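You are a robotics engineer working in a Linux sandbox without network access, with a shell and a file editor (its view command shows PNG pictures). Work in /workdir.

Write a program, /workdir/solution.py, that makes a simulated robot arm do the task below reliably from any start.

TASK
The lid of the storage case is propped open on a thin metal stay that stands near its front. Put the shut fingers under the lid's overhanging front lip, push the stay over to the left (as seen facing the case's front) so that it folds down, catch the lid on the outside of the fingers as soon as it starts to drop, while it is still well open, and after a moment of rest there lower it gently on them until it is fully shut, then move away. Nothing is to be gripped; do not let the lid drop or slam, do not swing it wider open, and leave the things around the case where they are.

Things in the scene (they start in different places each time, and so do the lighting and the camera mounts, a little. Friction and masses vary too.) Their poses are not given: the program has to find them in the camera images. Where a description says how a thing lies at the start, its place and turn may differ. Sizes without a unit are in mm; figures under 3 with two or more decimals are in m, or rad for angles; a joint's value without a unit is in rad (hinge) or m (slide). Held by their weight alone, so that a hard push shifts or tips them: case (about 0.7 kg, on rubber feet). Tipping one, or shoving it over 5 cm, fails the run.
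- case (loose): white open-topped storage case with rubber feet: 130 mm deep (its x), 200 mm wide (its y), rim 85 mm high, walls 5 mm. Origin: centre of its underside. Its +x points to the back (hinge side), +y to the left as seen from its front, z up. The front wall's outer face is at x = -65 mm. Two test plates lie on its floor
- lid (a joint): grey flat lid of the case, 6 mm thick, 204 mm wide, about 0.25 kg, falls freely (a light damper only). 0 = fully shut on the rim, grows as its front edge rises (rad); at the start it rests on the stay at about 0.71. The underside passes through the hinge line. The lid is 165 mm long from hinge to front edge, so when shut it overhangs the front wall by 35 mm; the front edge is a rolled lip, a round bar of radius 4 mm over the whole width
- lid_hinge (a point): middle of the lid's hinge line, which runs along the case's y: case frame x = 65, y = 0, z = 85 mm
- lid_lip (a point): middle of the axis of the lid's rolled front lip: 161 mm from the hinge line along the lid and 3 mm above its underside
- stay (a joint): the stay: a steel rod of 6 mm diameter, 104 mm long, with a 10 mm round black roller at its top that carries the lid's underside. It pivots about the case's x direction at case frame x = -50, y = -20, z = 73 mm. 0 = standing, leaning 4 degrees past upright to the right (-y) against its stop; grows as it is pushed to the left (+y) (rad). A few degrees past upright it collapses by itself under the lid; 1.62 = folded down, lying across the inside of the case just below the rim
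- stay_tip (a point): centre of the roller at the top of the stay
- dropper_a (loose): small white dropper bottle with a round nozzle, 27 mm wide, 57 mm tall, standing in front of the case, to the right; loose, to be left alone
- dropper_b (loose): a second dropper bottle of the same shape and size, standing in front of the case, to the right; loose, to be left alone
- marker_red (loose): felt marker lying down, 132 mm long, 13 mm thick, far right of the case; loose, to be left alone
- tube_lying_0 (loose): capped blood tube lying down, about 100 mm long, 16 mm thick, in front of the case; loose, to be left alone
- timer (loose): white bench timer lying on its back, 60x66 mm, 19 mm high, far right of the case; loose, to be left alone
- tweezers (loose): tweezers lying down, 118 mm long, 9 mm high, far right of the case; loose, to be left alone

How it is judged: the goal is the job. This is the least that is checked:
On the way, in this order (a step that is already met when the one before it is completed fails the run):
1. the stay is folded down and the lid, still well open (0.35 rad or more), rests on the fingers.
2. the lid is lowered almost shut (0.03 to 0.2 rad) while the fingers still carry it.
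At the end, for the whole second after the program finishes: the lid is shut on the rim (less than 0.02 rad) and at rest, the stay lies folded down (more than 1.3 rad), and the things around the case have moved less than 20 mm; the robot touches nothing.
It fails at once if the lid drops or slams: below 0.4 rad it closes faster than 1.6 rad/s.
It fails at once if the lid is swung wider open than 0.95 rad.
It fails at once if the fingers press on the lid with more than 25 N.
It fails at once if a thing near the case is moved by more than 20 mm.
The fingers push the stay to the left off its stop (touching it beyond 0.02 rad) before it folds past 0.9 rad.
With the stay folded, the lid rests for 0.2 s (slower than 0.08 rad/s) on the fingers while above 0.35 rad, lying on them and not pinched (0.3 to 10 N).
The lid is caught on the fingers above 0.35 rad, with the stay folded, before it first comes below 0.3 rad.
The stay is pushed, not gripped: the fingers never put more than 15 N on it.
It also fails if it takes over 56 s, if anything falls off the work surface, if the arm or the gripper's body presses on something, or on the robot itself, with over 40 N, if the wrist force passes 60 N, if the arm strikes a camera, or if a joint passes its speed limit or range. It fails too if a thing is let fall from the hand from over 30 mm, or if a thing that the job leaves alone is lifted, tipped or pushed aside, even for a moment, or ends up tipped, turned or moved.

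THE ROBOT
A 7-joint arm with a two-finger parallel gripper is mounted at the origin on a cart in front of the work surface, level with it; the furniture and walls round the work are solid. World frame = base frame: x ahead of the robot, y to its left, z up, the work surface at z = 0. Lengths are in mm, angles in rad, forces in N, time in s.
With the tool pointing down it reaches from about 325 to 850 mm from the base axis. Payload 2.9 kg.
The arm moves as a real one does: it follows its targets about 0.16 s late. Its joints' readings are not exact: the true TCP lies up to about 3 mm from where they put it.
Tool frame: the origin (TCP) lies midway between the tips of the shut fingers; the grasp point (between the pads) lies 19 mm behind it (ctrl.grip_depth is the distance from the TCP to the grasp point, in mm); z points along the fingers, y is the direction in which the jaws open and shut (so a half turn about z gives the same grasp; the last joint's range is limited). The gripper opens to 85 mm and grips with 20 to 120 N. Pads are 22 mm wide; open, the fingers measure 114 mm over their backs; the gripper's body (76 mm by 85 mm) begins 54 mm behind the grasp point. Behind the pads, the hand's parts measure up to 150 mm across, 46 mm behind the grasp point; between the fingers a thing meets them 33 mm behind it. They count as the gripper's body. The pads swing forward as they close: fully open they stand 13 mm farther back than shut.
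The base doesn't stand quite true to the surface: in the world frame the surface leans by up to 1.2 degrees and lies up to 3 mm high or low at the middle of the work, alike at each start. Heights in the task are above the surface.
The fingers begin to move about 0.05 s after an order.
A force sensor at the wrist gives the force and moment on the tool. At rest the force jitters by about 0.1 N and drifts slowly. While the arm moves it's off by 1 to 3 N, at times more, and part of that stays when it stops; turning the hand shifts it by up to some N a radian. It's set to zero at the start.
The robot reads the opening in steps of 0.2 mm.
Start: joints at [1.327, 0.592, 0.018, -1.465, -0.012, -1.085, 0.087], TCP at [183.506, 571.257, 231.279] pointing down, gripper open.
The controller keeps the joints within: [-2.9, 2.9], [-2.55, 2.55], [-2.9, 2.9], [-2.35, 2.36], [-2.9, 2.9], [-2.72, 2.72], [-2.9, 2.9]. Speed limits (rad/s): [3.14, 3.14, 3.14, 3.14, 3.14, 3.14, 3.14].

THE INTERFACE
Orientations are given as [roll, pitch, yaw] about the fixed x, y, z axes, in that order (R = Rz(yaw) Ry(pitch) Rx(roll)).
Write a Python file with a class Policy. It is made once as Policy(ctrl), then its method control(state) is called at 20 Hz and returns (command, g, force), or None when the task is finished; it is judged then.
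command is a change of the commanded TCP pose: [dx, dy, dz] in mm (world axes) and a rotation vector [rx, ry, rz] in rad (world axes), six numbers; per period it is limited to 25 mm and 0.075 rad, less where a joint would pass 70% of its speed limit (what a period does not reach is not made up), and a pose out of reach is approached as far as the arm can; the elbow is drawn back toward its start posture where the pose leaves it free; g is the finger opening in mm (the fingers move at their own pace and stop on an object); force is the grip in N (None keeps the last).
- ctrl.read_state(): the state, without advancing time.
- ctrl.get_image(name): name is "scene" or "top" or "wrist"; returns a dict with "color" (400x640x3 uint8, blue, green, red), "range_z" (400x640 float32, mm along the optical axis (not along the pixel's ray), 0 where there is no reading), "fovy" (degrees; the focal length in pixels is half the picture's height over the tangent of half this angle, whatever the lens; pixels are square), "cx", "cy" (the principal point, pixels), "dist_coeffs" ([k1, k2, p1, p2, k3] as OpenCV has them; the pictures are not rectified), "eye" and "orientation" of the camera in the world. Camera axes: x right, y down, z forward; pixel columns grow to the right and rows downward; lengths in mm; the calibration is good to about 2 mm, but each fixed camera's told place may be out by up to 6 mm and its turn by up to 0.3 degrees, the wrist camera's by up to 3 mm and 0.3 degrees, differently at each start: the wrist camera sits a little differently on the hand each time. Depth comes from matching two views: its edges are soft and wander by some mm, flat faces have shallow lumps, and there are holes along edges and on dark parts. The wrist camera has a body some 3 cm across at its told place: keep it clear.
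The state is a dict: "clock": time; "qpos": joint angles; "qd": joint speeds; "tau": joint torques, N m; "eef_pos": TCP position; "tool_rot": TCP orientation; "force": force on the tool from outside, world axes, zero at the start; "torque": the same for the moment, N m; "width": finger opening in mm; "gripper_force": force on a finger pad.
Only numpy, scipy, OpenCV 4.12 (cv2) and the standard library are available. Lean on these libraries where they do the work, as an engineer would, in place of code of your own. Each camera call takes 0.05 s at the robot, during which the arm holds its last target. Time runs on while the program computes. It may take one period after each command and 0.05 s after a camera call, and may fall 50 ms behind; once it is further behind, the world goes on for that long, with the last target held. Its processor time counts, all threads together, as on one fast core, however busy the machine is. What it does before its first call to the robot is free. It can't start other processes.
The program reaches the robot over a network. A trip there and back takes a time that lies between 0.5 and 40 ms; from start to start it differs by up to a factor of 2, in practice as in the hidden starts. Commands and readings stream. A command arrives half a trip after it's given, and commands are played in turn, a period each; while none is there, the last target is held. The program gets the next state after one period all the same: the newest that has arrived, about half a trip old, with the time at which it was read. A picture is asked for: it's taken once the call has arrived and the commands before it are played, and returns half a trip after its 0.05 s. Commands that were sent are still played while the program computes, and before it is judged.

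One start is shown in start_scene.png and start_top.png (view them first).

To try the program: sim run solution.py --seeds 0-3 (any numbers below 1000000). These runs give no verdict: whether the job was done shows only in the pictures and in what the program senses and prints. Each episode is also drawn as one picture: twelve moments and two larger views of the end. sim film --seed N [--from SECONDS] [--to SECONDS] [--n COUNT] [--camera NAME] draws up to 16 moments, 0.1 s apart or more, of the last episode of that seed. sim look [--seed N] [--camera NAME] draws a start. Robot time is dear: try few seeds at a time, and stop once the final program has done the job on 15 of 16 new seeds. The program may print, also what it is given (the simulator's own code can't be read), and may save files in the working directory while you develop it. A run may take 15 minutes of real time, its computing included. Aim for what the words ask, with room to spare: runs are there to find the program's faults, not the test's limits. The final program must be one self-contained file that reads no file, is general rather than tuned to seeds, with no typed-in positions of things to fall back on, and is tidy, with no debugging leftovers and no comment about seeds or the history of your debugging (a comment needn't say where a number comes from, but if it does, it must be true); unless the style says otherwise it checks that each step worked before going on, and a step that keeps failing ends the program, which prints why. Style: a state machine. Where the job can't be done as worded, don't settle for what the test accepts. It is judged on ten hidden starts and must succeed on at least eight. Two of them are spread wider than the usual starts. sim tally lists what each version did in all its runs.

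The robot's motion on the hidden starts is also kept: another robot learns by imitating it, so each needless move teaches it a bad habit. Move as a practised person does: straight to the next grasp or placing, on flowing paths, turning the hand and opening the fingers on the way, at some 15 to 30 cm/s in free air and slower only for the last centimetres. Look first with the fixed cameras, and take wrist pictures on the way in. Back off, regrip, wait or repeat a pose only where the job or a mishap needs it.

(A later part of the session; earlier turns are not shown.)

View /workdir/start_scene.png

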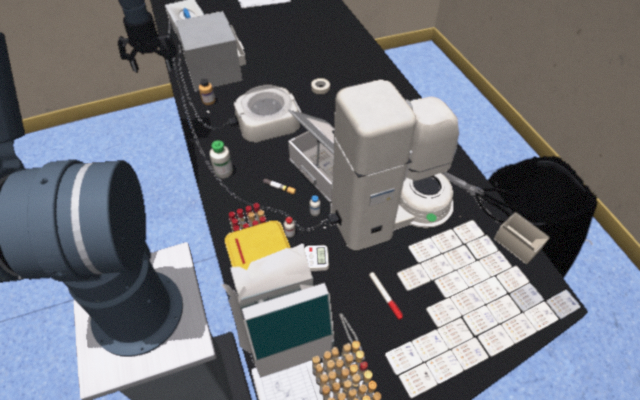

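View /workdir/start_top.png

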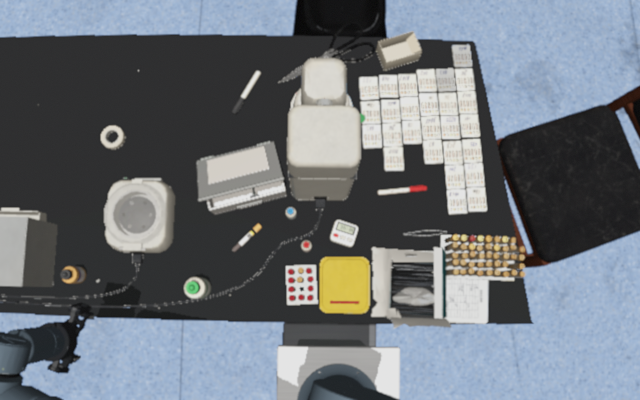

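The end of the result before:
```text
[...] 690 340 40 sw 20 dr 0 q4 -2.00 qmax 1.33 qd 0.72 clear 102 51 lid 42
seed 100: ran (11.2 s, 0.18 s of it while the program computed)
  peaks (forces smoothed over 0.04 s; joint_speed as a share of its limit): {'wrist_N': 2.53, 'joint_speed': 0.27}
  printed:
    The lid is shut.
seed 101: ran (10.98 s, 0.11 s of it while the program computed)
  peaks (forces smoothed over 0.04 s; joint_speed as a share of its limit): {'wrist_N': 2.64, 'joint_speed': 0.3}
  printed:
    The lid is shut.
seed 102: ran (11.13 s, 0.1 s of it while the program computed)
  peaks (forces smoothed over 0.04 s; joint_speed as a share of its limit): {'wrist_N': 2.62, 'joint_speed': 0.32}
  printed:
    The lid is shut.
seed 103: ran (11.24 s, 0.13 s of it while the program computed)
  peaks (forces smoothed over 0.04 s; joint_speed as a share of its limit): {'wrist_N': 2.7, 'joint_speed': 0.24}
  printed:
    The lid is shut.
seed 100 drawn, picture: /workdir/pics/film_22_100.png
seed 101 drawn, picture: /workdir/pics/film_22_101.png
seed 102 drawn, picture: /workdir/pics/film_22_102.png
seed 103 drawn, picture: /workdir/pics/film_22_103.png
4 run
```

```bash
cd /workdir; cat > mos.sh <<'E'
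rm -f m.txt; for s in "$@"; do sim film --seed $s --from 5.0 --to 9.2 --n 8 --camera wrist | awk '{print $2}' >> m.txt; ls -t pics/film_*_$s.png | head -1 >> m.txt; done
python3 - <<'P'
import cv2,numpy as np
f=open('m.txt').read().split();rows=[]
for a,b in zip(f[::2],f[1::2]):
    A=cv2.imread(a);B=cv2.imread(b);A=cv2.resize(A,(1200,450));top=cv2.resize(B[745:1045,720:1020],(450,450),interpolation=cv2.INTER_CUBIC)
    r=np.hstack([A,top]);r=(255*(r/255)**.7).astype(np.uint8);cv2.putText(r,b.split('_')[-1][:-4],(1210,30),0,1,(0,255,255),2);rows.append(r)
cv2.imwrite('v.png',np.vstack(rows))
P
E
bash mos.sh 100 101 102 103
```

View /workdir/v.png

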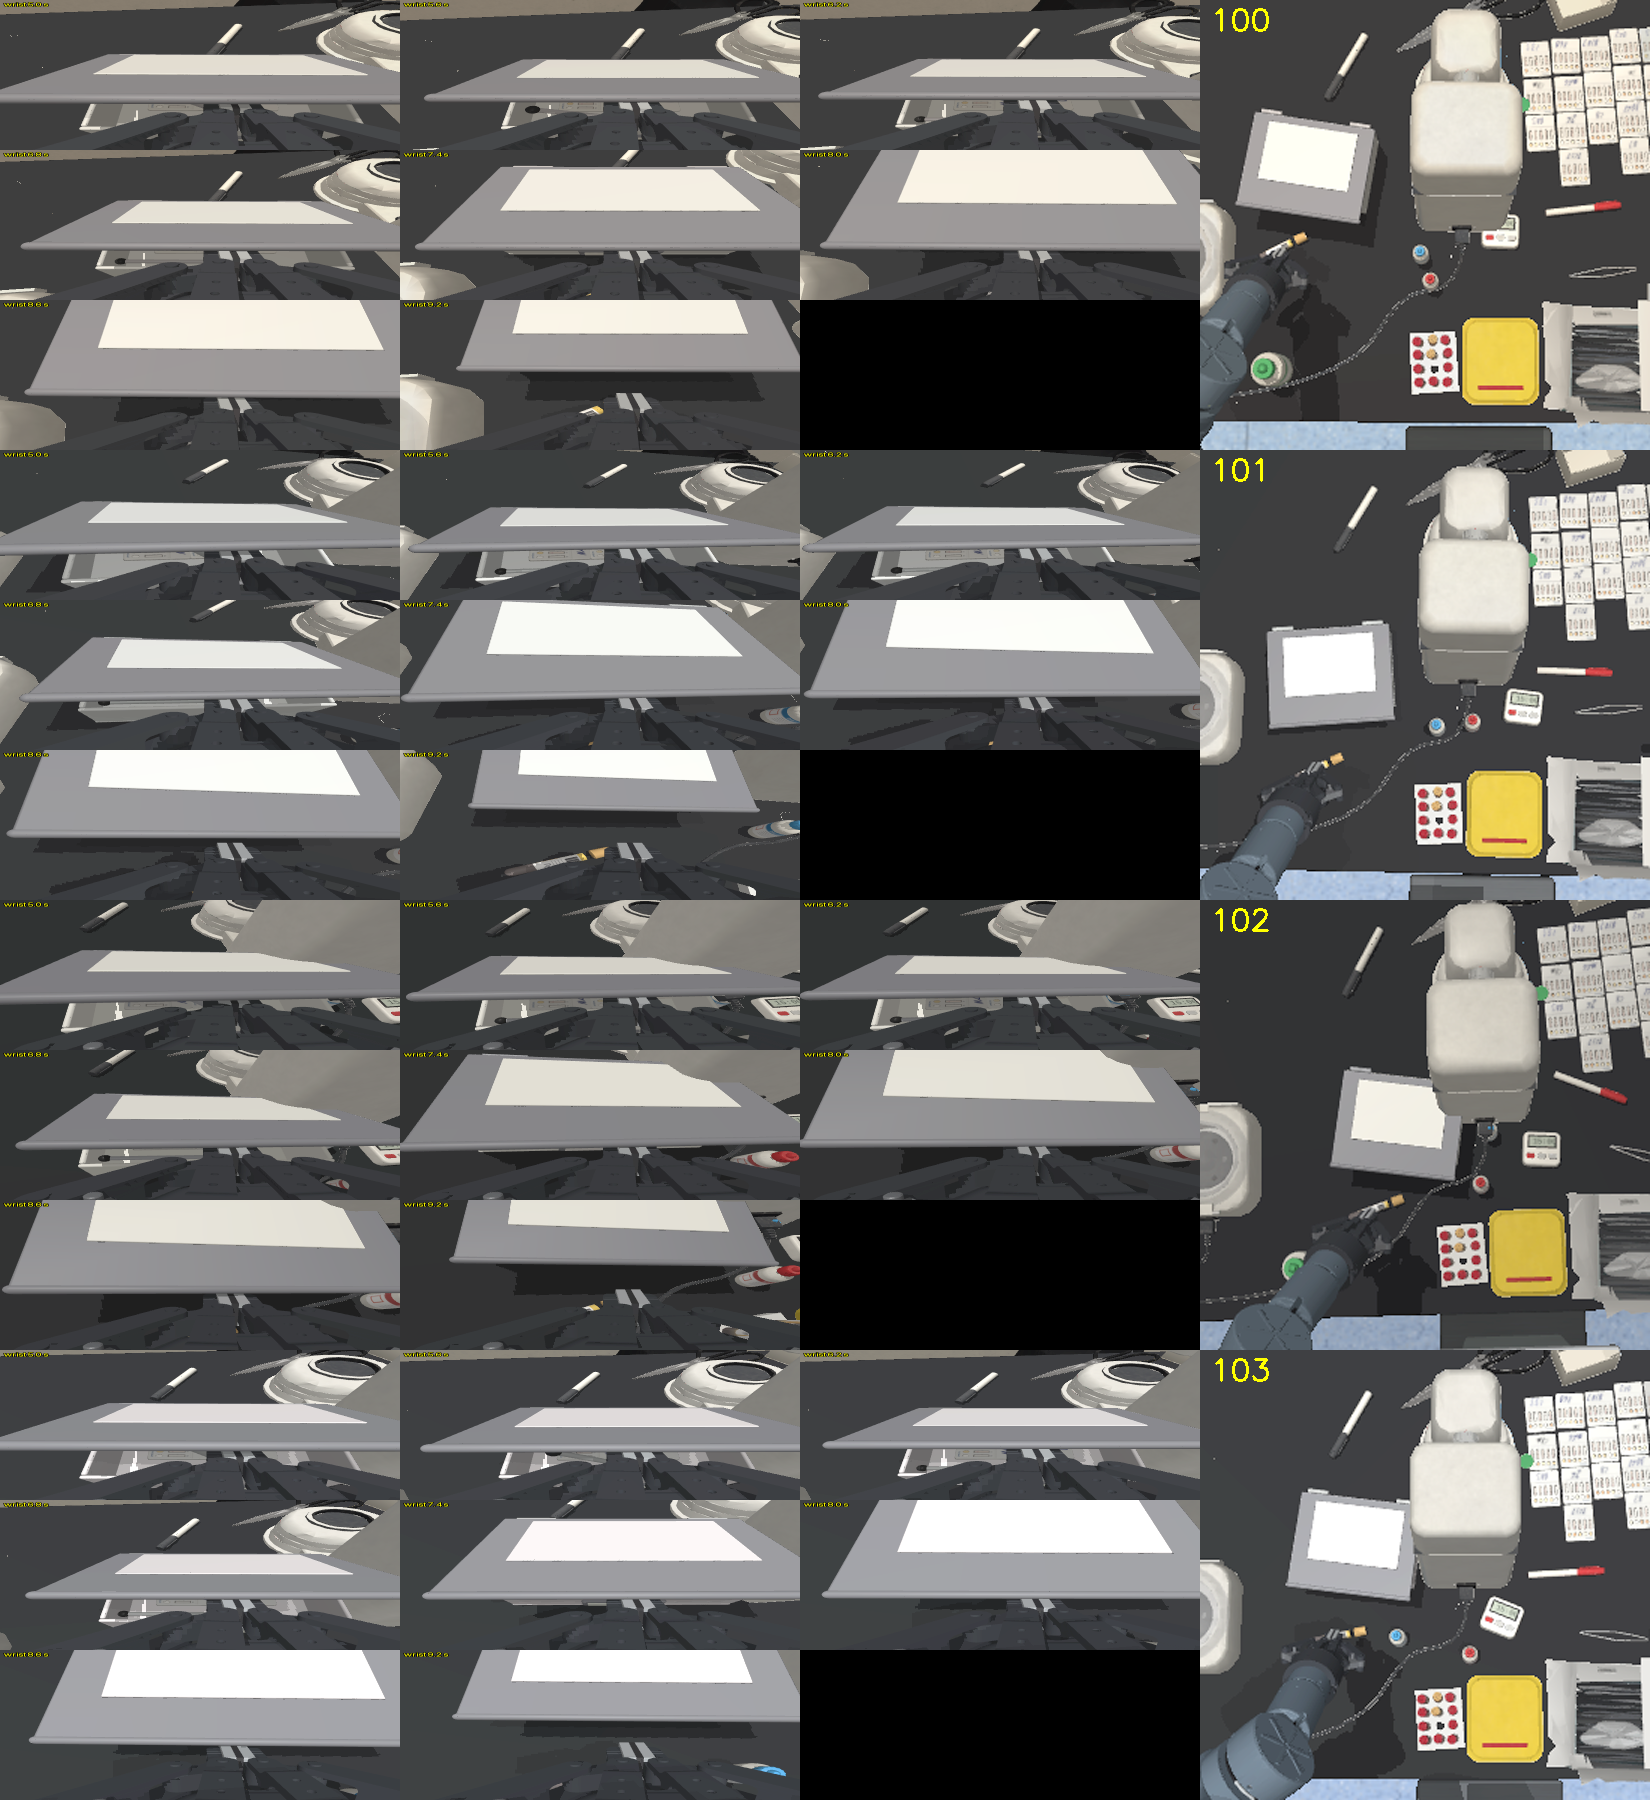

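```bash
cd /workdir; for r in 104-107 108-111 112-115; do sim run solution.py --seeds $r | grep -vE "printed:|drawn|^[0-9]+ run" | sed 's/(forces smoothed.*limit)//' | paste - - -; done
sed -i 's/A=cv2.resize(A,(1200,450))/A=cv2.resize(A,(600,450),interpolation=cv2.INTER_AREA)/; s/(1210,30)/(610,30)/; s/cv2.imwrite(.v.png.,np.vstack(rows))/cv2.imwrite("v.png",np.vstack([np.hstack(rows[i:i+2]) for i in range(0,len(rows),2)]))/; s/--n 8/--n 9/; s/--from 5.0 --to 9.2/--from 5.3 --to 9.3/' mos.sh
bash mos.sh 104 105 106 107 108 109; cp v.png v2.png; bash mos.sh 110 111 112 113 114 115
```

View /workdir/v2.png

View /workdir/v.png

```text
seed 104: ran (11.29 s, 0.17 s of it while the program computed)	  peaks : {'wrist_N': 3.16, 'joint_speed': 0.28}	    The lid is shut.
seed 105: ran (11.03 s, 0.12 s of it while the program computed)	  peaks : {'wrist_N': 2.53, 'joint_speed': 0.34}	    The lid is shut.
seed 106: ran (11.13 s, 0.07 s of it while the program computed)	  peaks : {'wrist_N': 2.74, 'joint_speed': 0.31}	    The lid is shut.
seed 107: ran (11.27 s, 0.18 s of it while the program computed)	  peaks : {'wrist_N': 2.72, 'joint_speed': 0.32}	    The lid is shut.
seed 108: ran (11.26 s, 0.15 s of it while the program computed)	  peaks : {'wrist_N': 3.62, 'joint_speed': 0.29}	    The lid is shut.
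seed 109: ran (11.02 s, 0.15 s of it while the program computed)	  peaks : {'wrist_N': 2.97, 'joint_speed': 0.31}	    The lid is shut.
seed 110: ran (11.17 s, 0.17 s of it while the program computed)	  peaks : {'wrist_N': 2.86, 'joint_speed': 0.35}	    The lid is shut.
seed 111: ran (11.14 s, 0.16 s of it while the program computed)	  peaks : {'wrist_N': 3.56, 'joint_speed': 0.32}	    The lid is shut.
seed 112: ran (11.22 s, 0.14 s of it while the program computed)	  peaks : {'wrist_N': 2.72, 'joint_speed': 0.34}	    The lid is shut.
seed 113: ran (11.28 s, 0.2 s of it while the program computed)	  peaks : {'wrist_N': 3.29, 'joint_speed': 0.32}	    The lid is shut.
seed 114: ran (11.23 s, 0.2 s of it while the program computed)	  peaks : {'wrist_N': 2.53, 'joint_speed': 0.31}	    The lid is shut.
seed 115: ran (10.99 s, 0.16 s of it while the program computed)	  peaks : {'wrist_N': 2.78, 'joint_speed': 0.31}	    The lid is shut.
```

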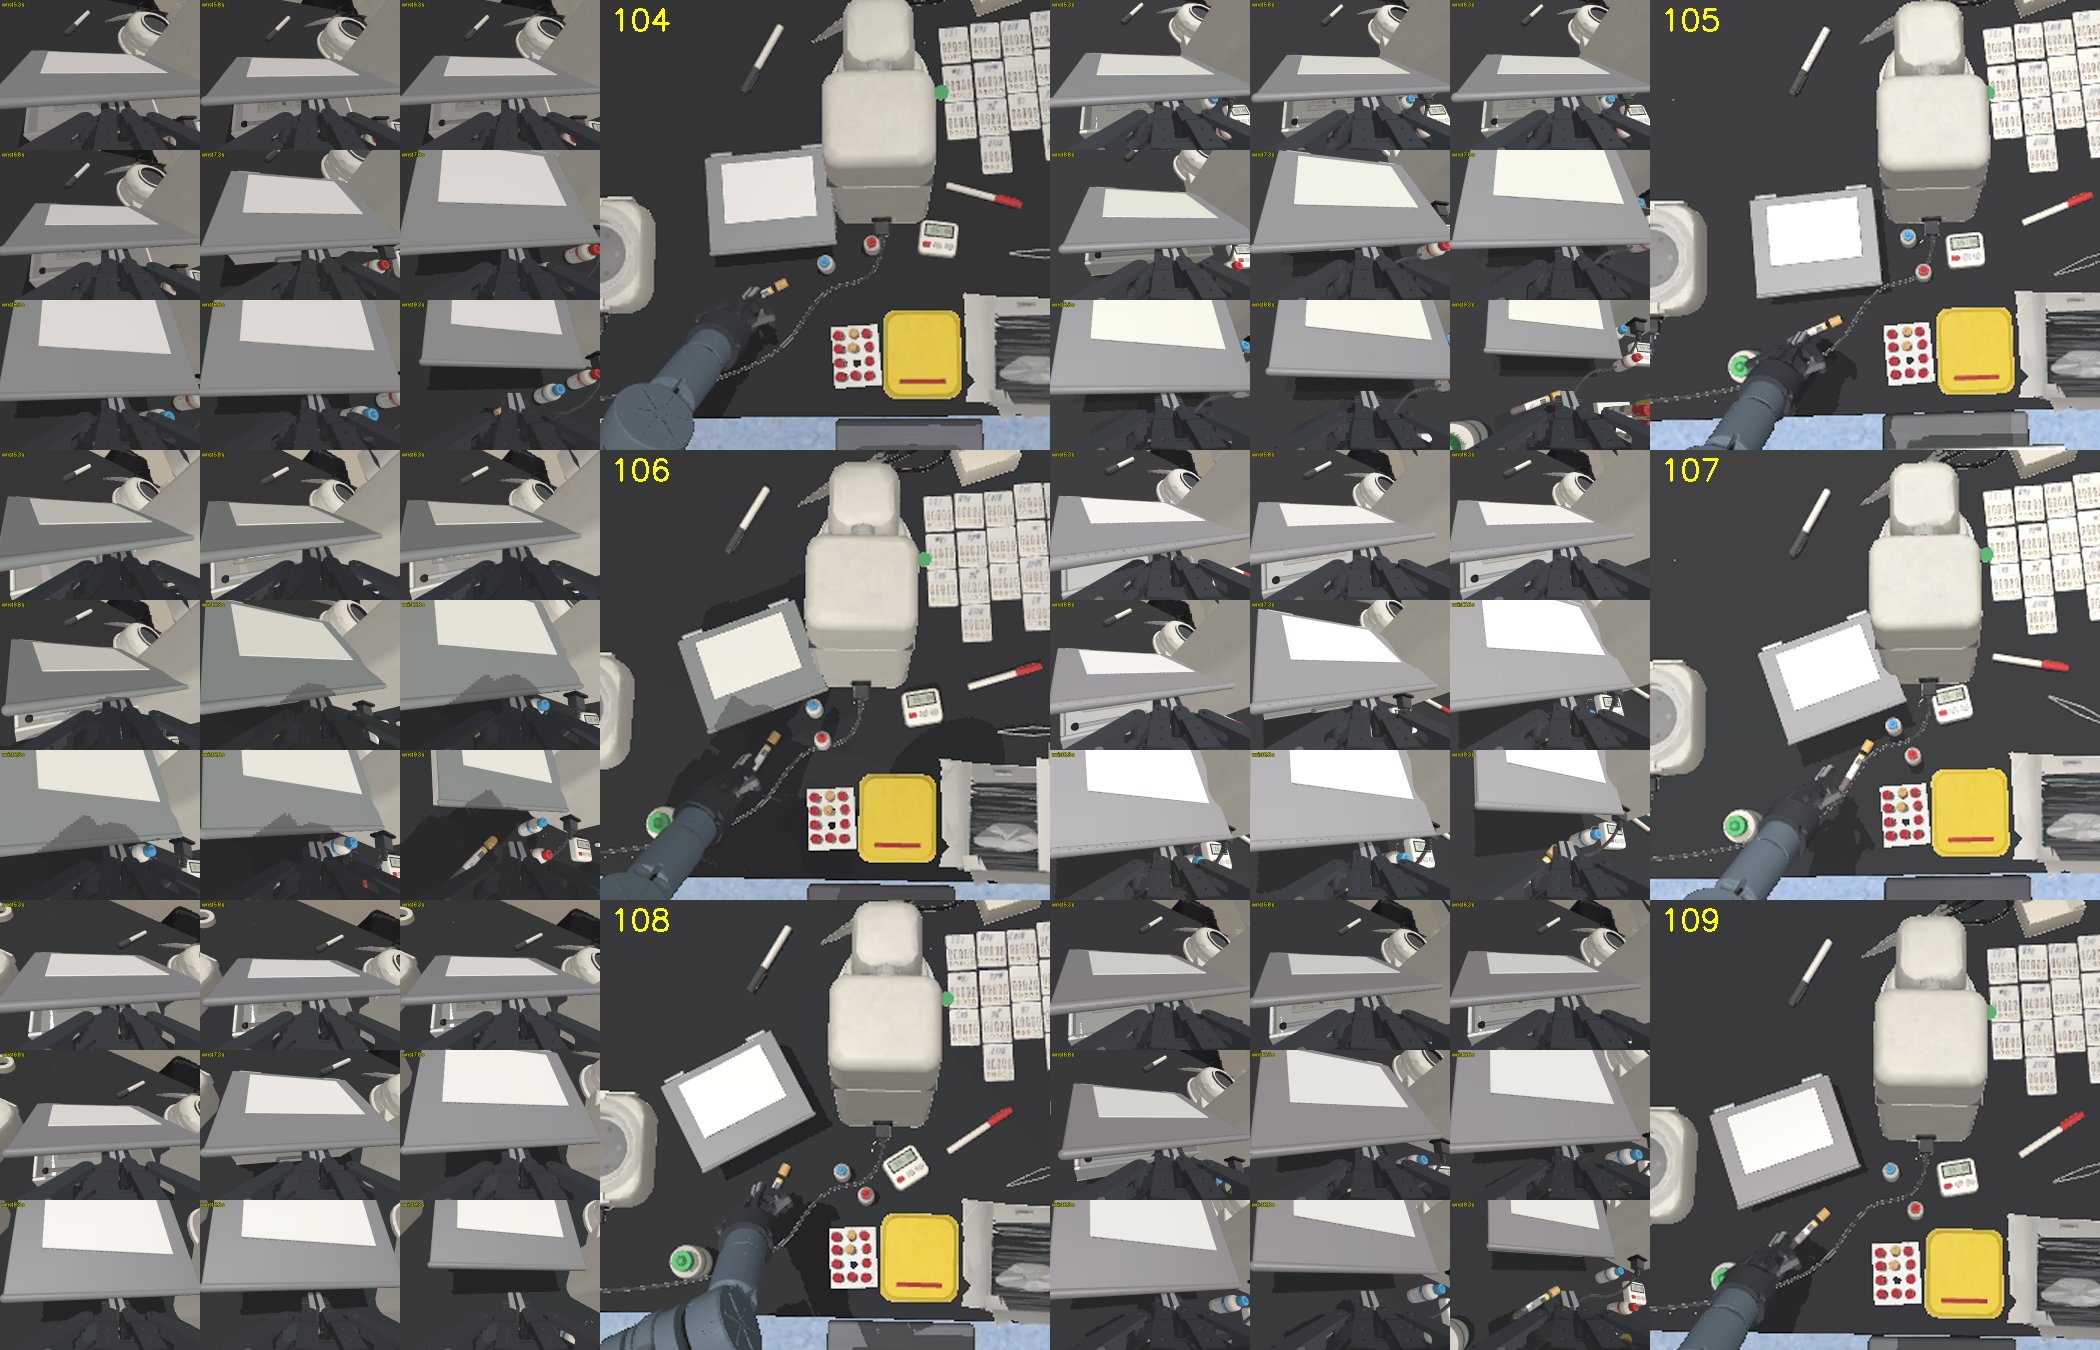

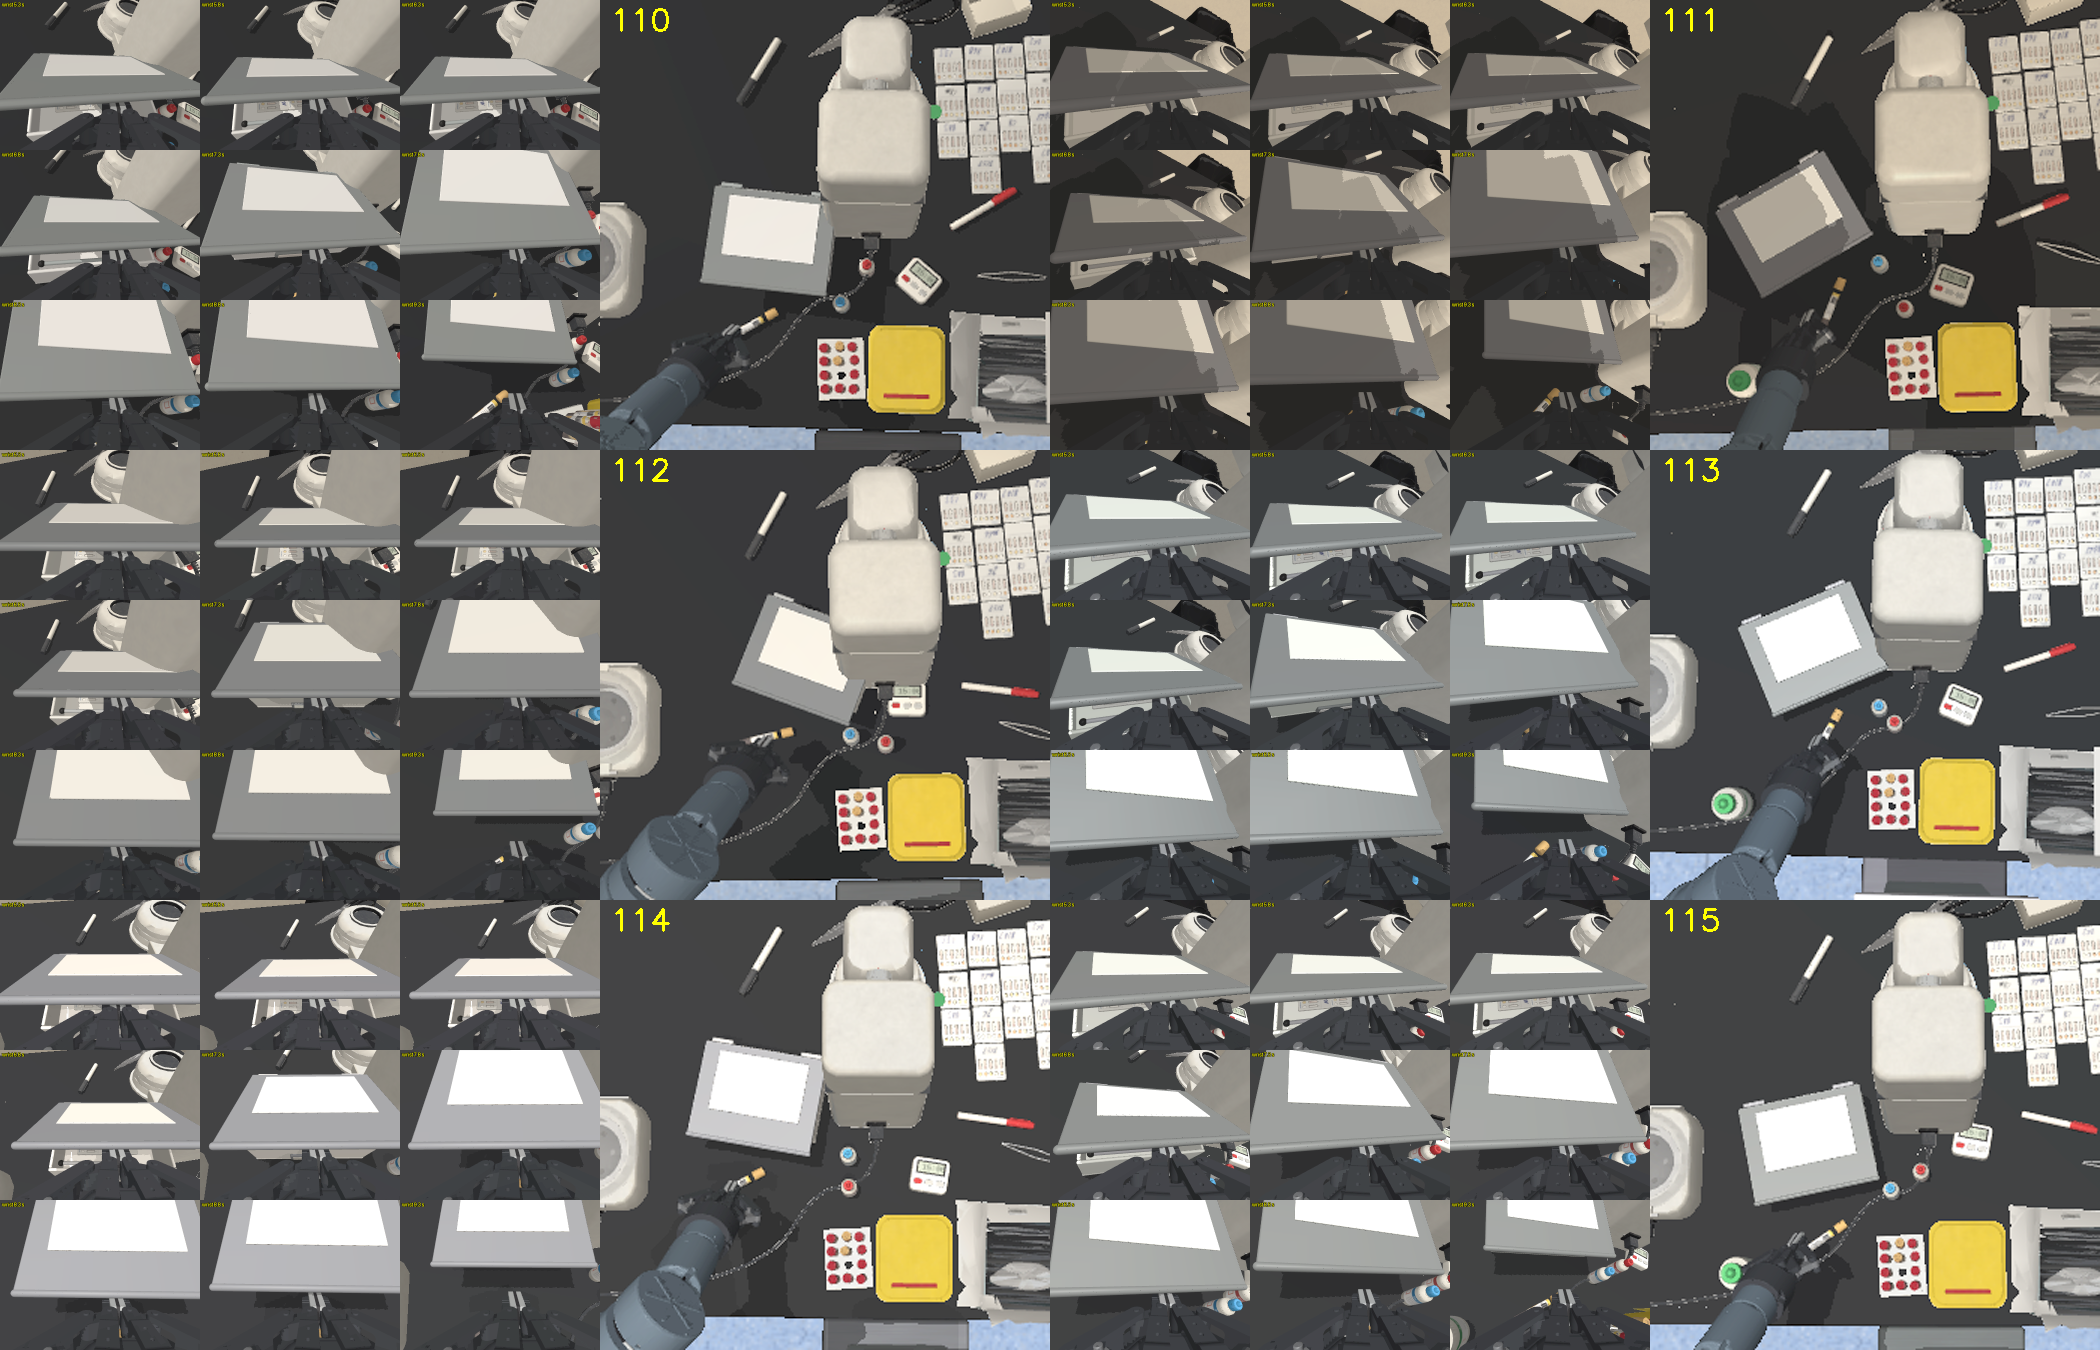

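```bash
cd /workdir; sim tally; python3 - <<'E'
import ast,re
s=open('solution.py').read();t=ast.parse(s)
names={n.id for n in ast.walk(t) if isinstance(n,ast.Name) and isinstance(n.ctx,ast.Store)}|{n.name for n in ast.walk(t) if isinstance(n,(ast.FunctionDef,ast.ClassDef))}
print('used once:',[n for n in names if len(re.findall(r'\b'+n+r'\b',s))==1]);print(len(s.splitlines()),'lines', re.findall(r'seed|debug|open\(|pickle',s))
E
mkdir -p dev; mv *.pkl logs *.sh *.txt *.npy v.png v2.png dev/; for f in *.py; do [ $f = solution.py ] || mv $f dev/; done; rm -rf __pycache__; ls
```

```text
version 1, cap.py: 4 runs, on seeds 0-3; peak wrist force 0 N, highest fall 0 mm, largest shift of a thing to be left alone 0 mm
version 2, ex.py: 2 runs, on seeds 0,3; peak wrist force 3 N, highest fall 0 mm, largest shift of a thing to be left alone 0 mm
version 3, dbg.py: 1 runs, on seeds 0; peak wrist force 3 N, highest fall 0 mm, largest shift of a thing to be left alone 0 mm
version 4, dbg.py: 2 runs, on seeds 0,5; peak wrist force 3 N, highest fall 0 mm, largest shift of a thing to be left alone 0 mm
version 5, dbg.py: 3 runs, on seeds 9-11; peak wrist force 6 N, highest fall 0 mm, largest shift of a thing to be left alone 0 mm
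version 6, dbg.py: 4 runs, on seeds 9,16,18,22; peak wrist force 3 N, highest fall 0 mm, largest shift of a thing to be left alone 0 mm
version 7, f1.py: 1 runs, on seeds 11; peak wrist force 2 N, highest fall 0 mm, largest shift of a thing to be left alone 0 mm
version 8, f2.py: 1 runs, on seeds 13; peak wrist force 4 N, highest fall 0 mm, largest shift of a thing to be left alone 0 mm
version 9, solution.py as it stands: 16 runs, on seeds 100-115; peak wrist force 4 N, highest fall 0 mm, largest shift of a thing to be left alone 0 mm
used once: ['control', 'Policy']
608 lines []
dev
pics
solution.py
start_scene.png
start_top.png
```

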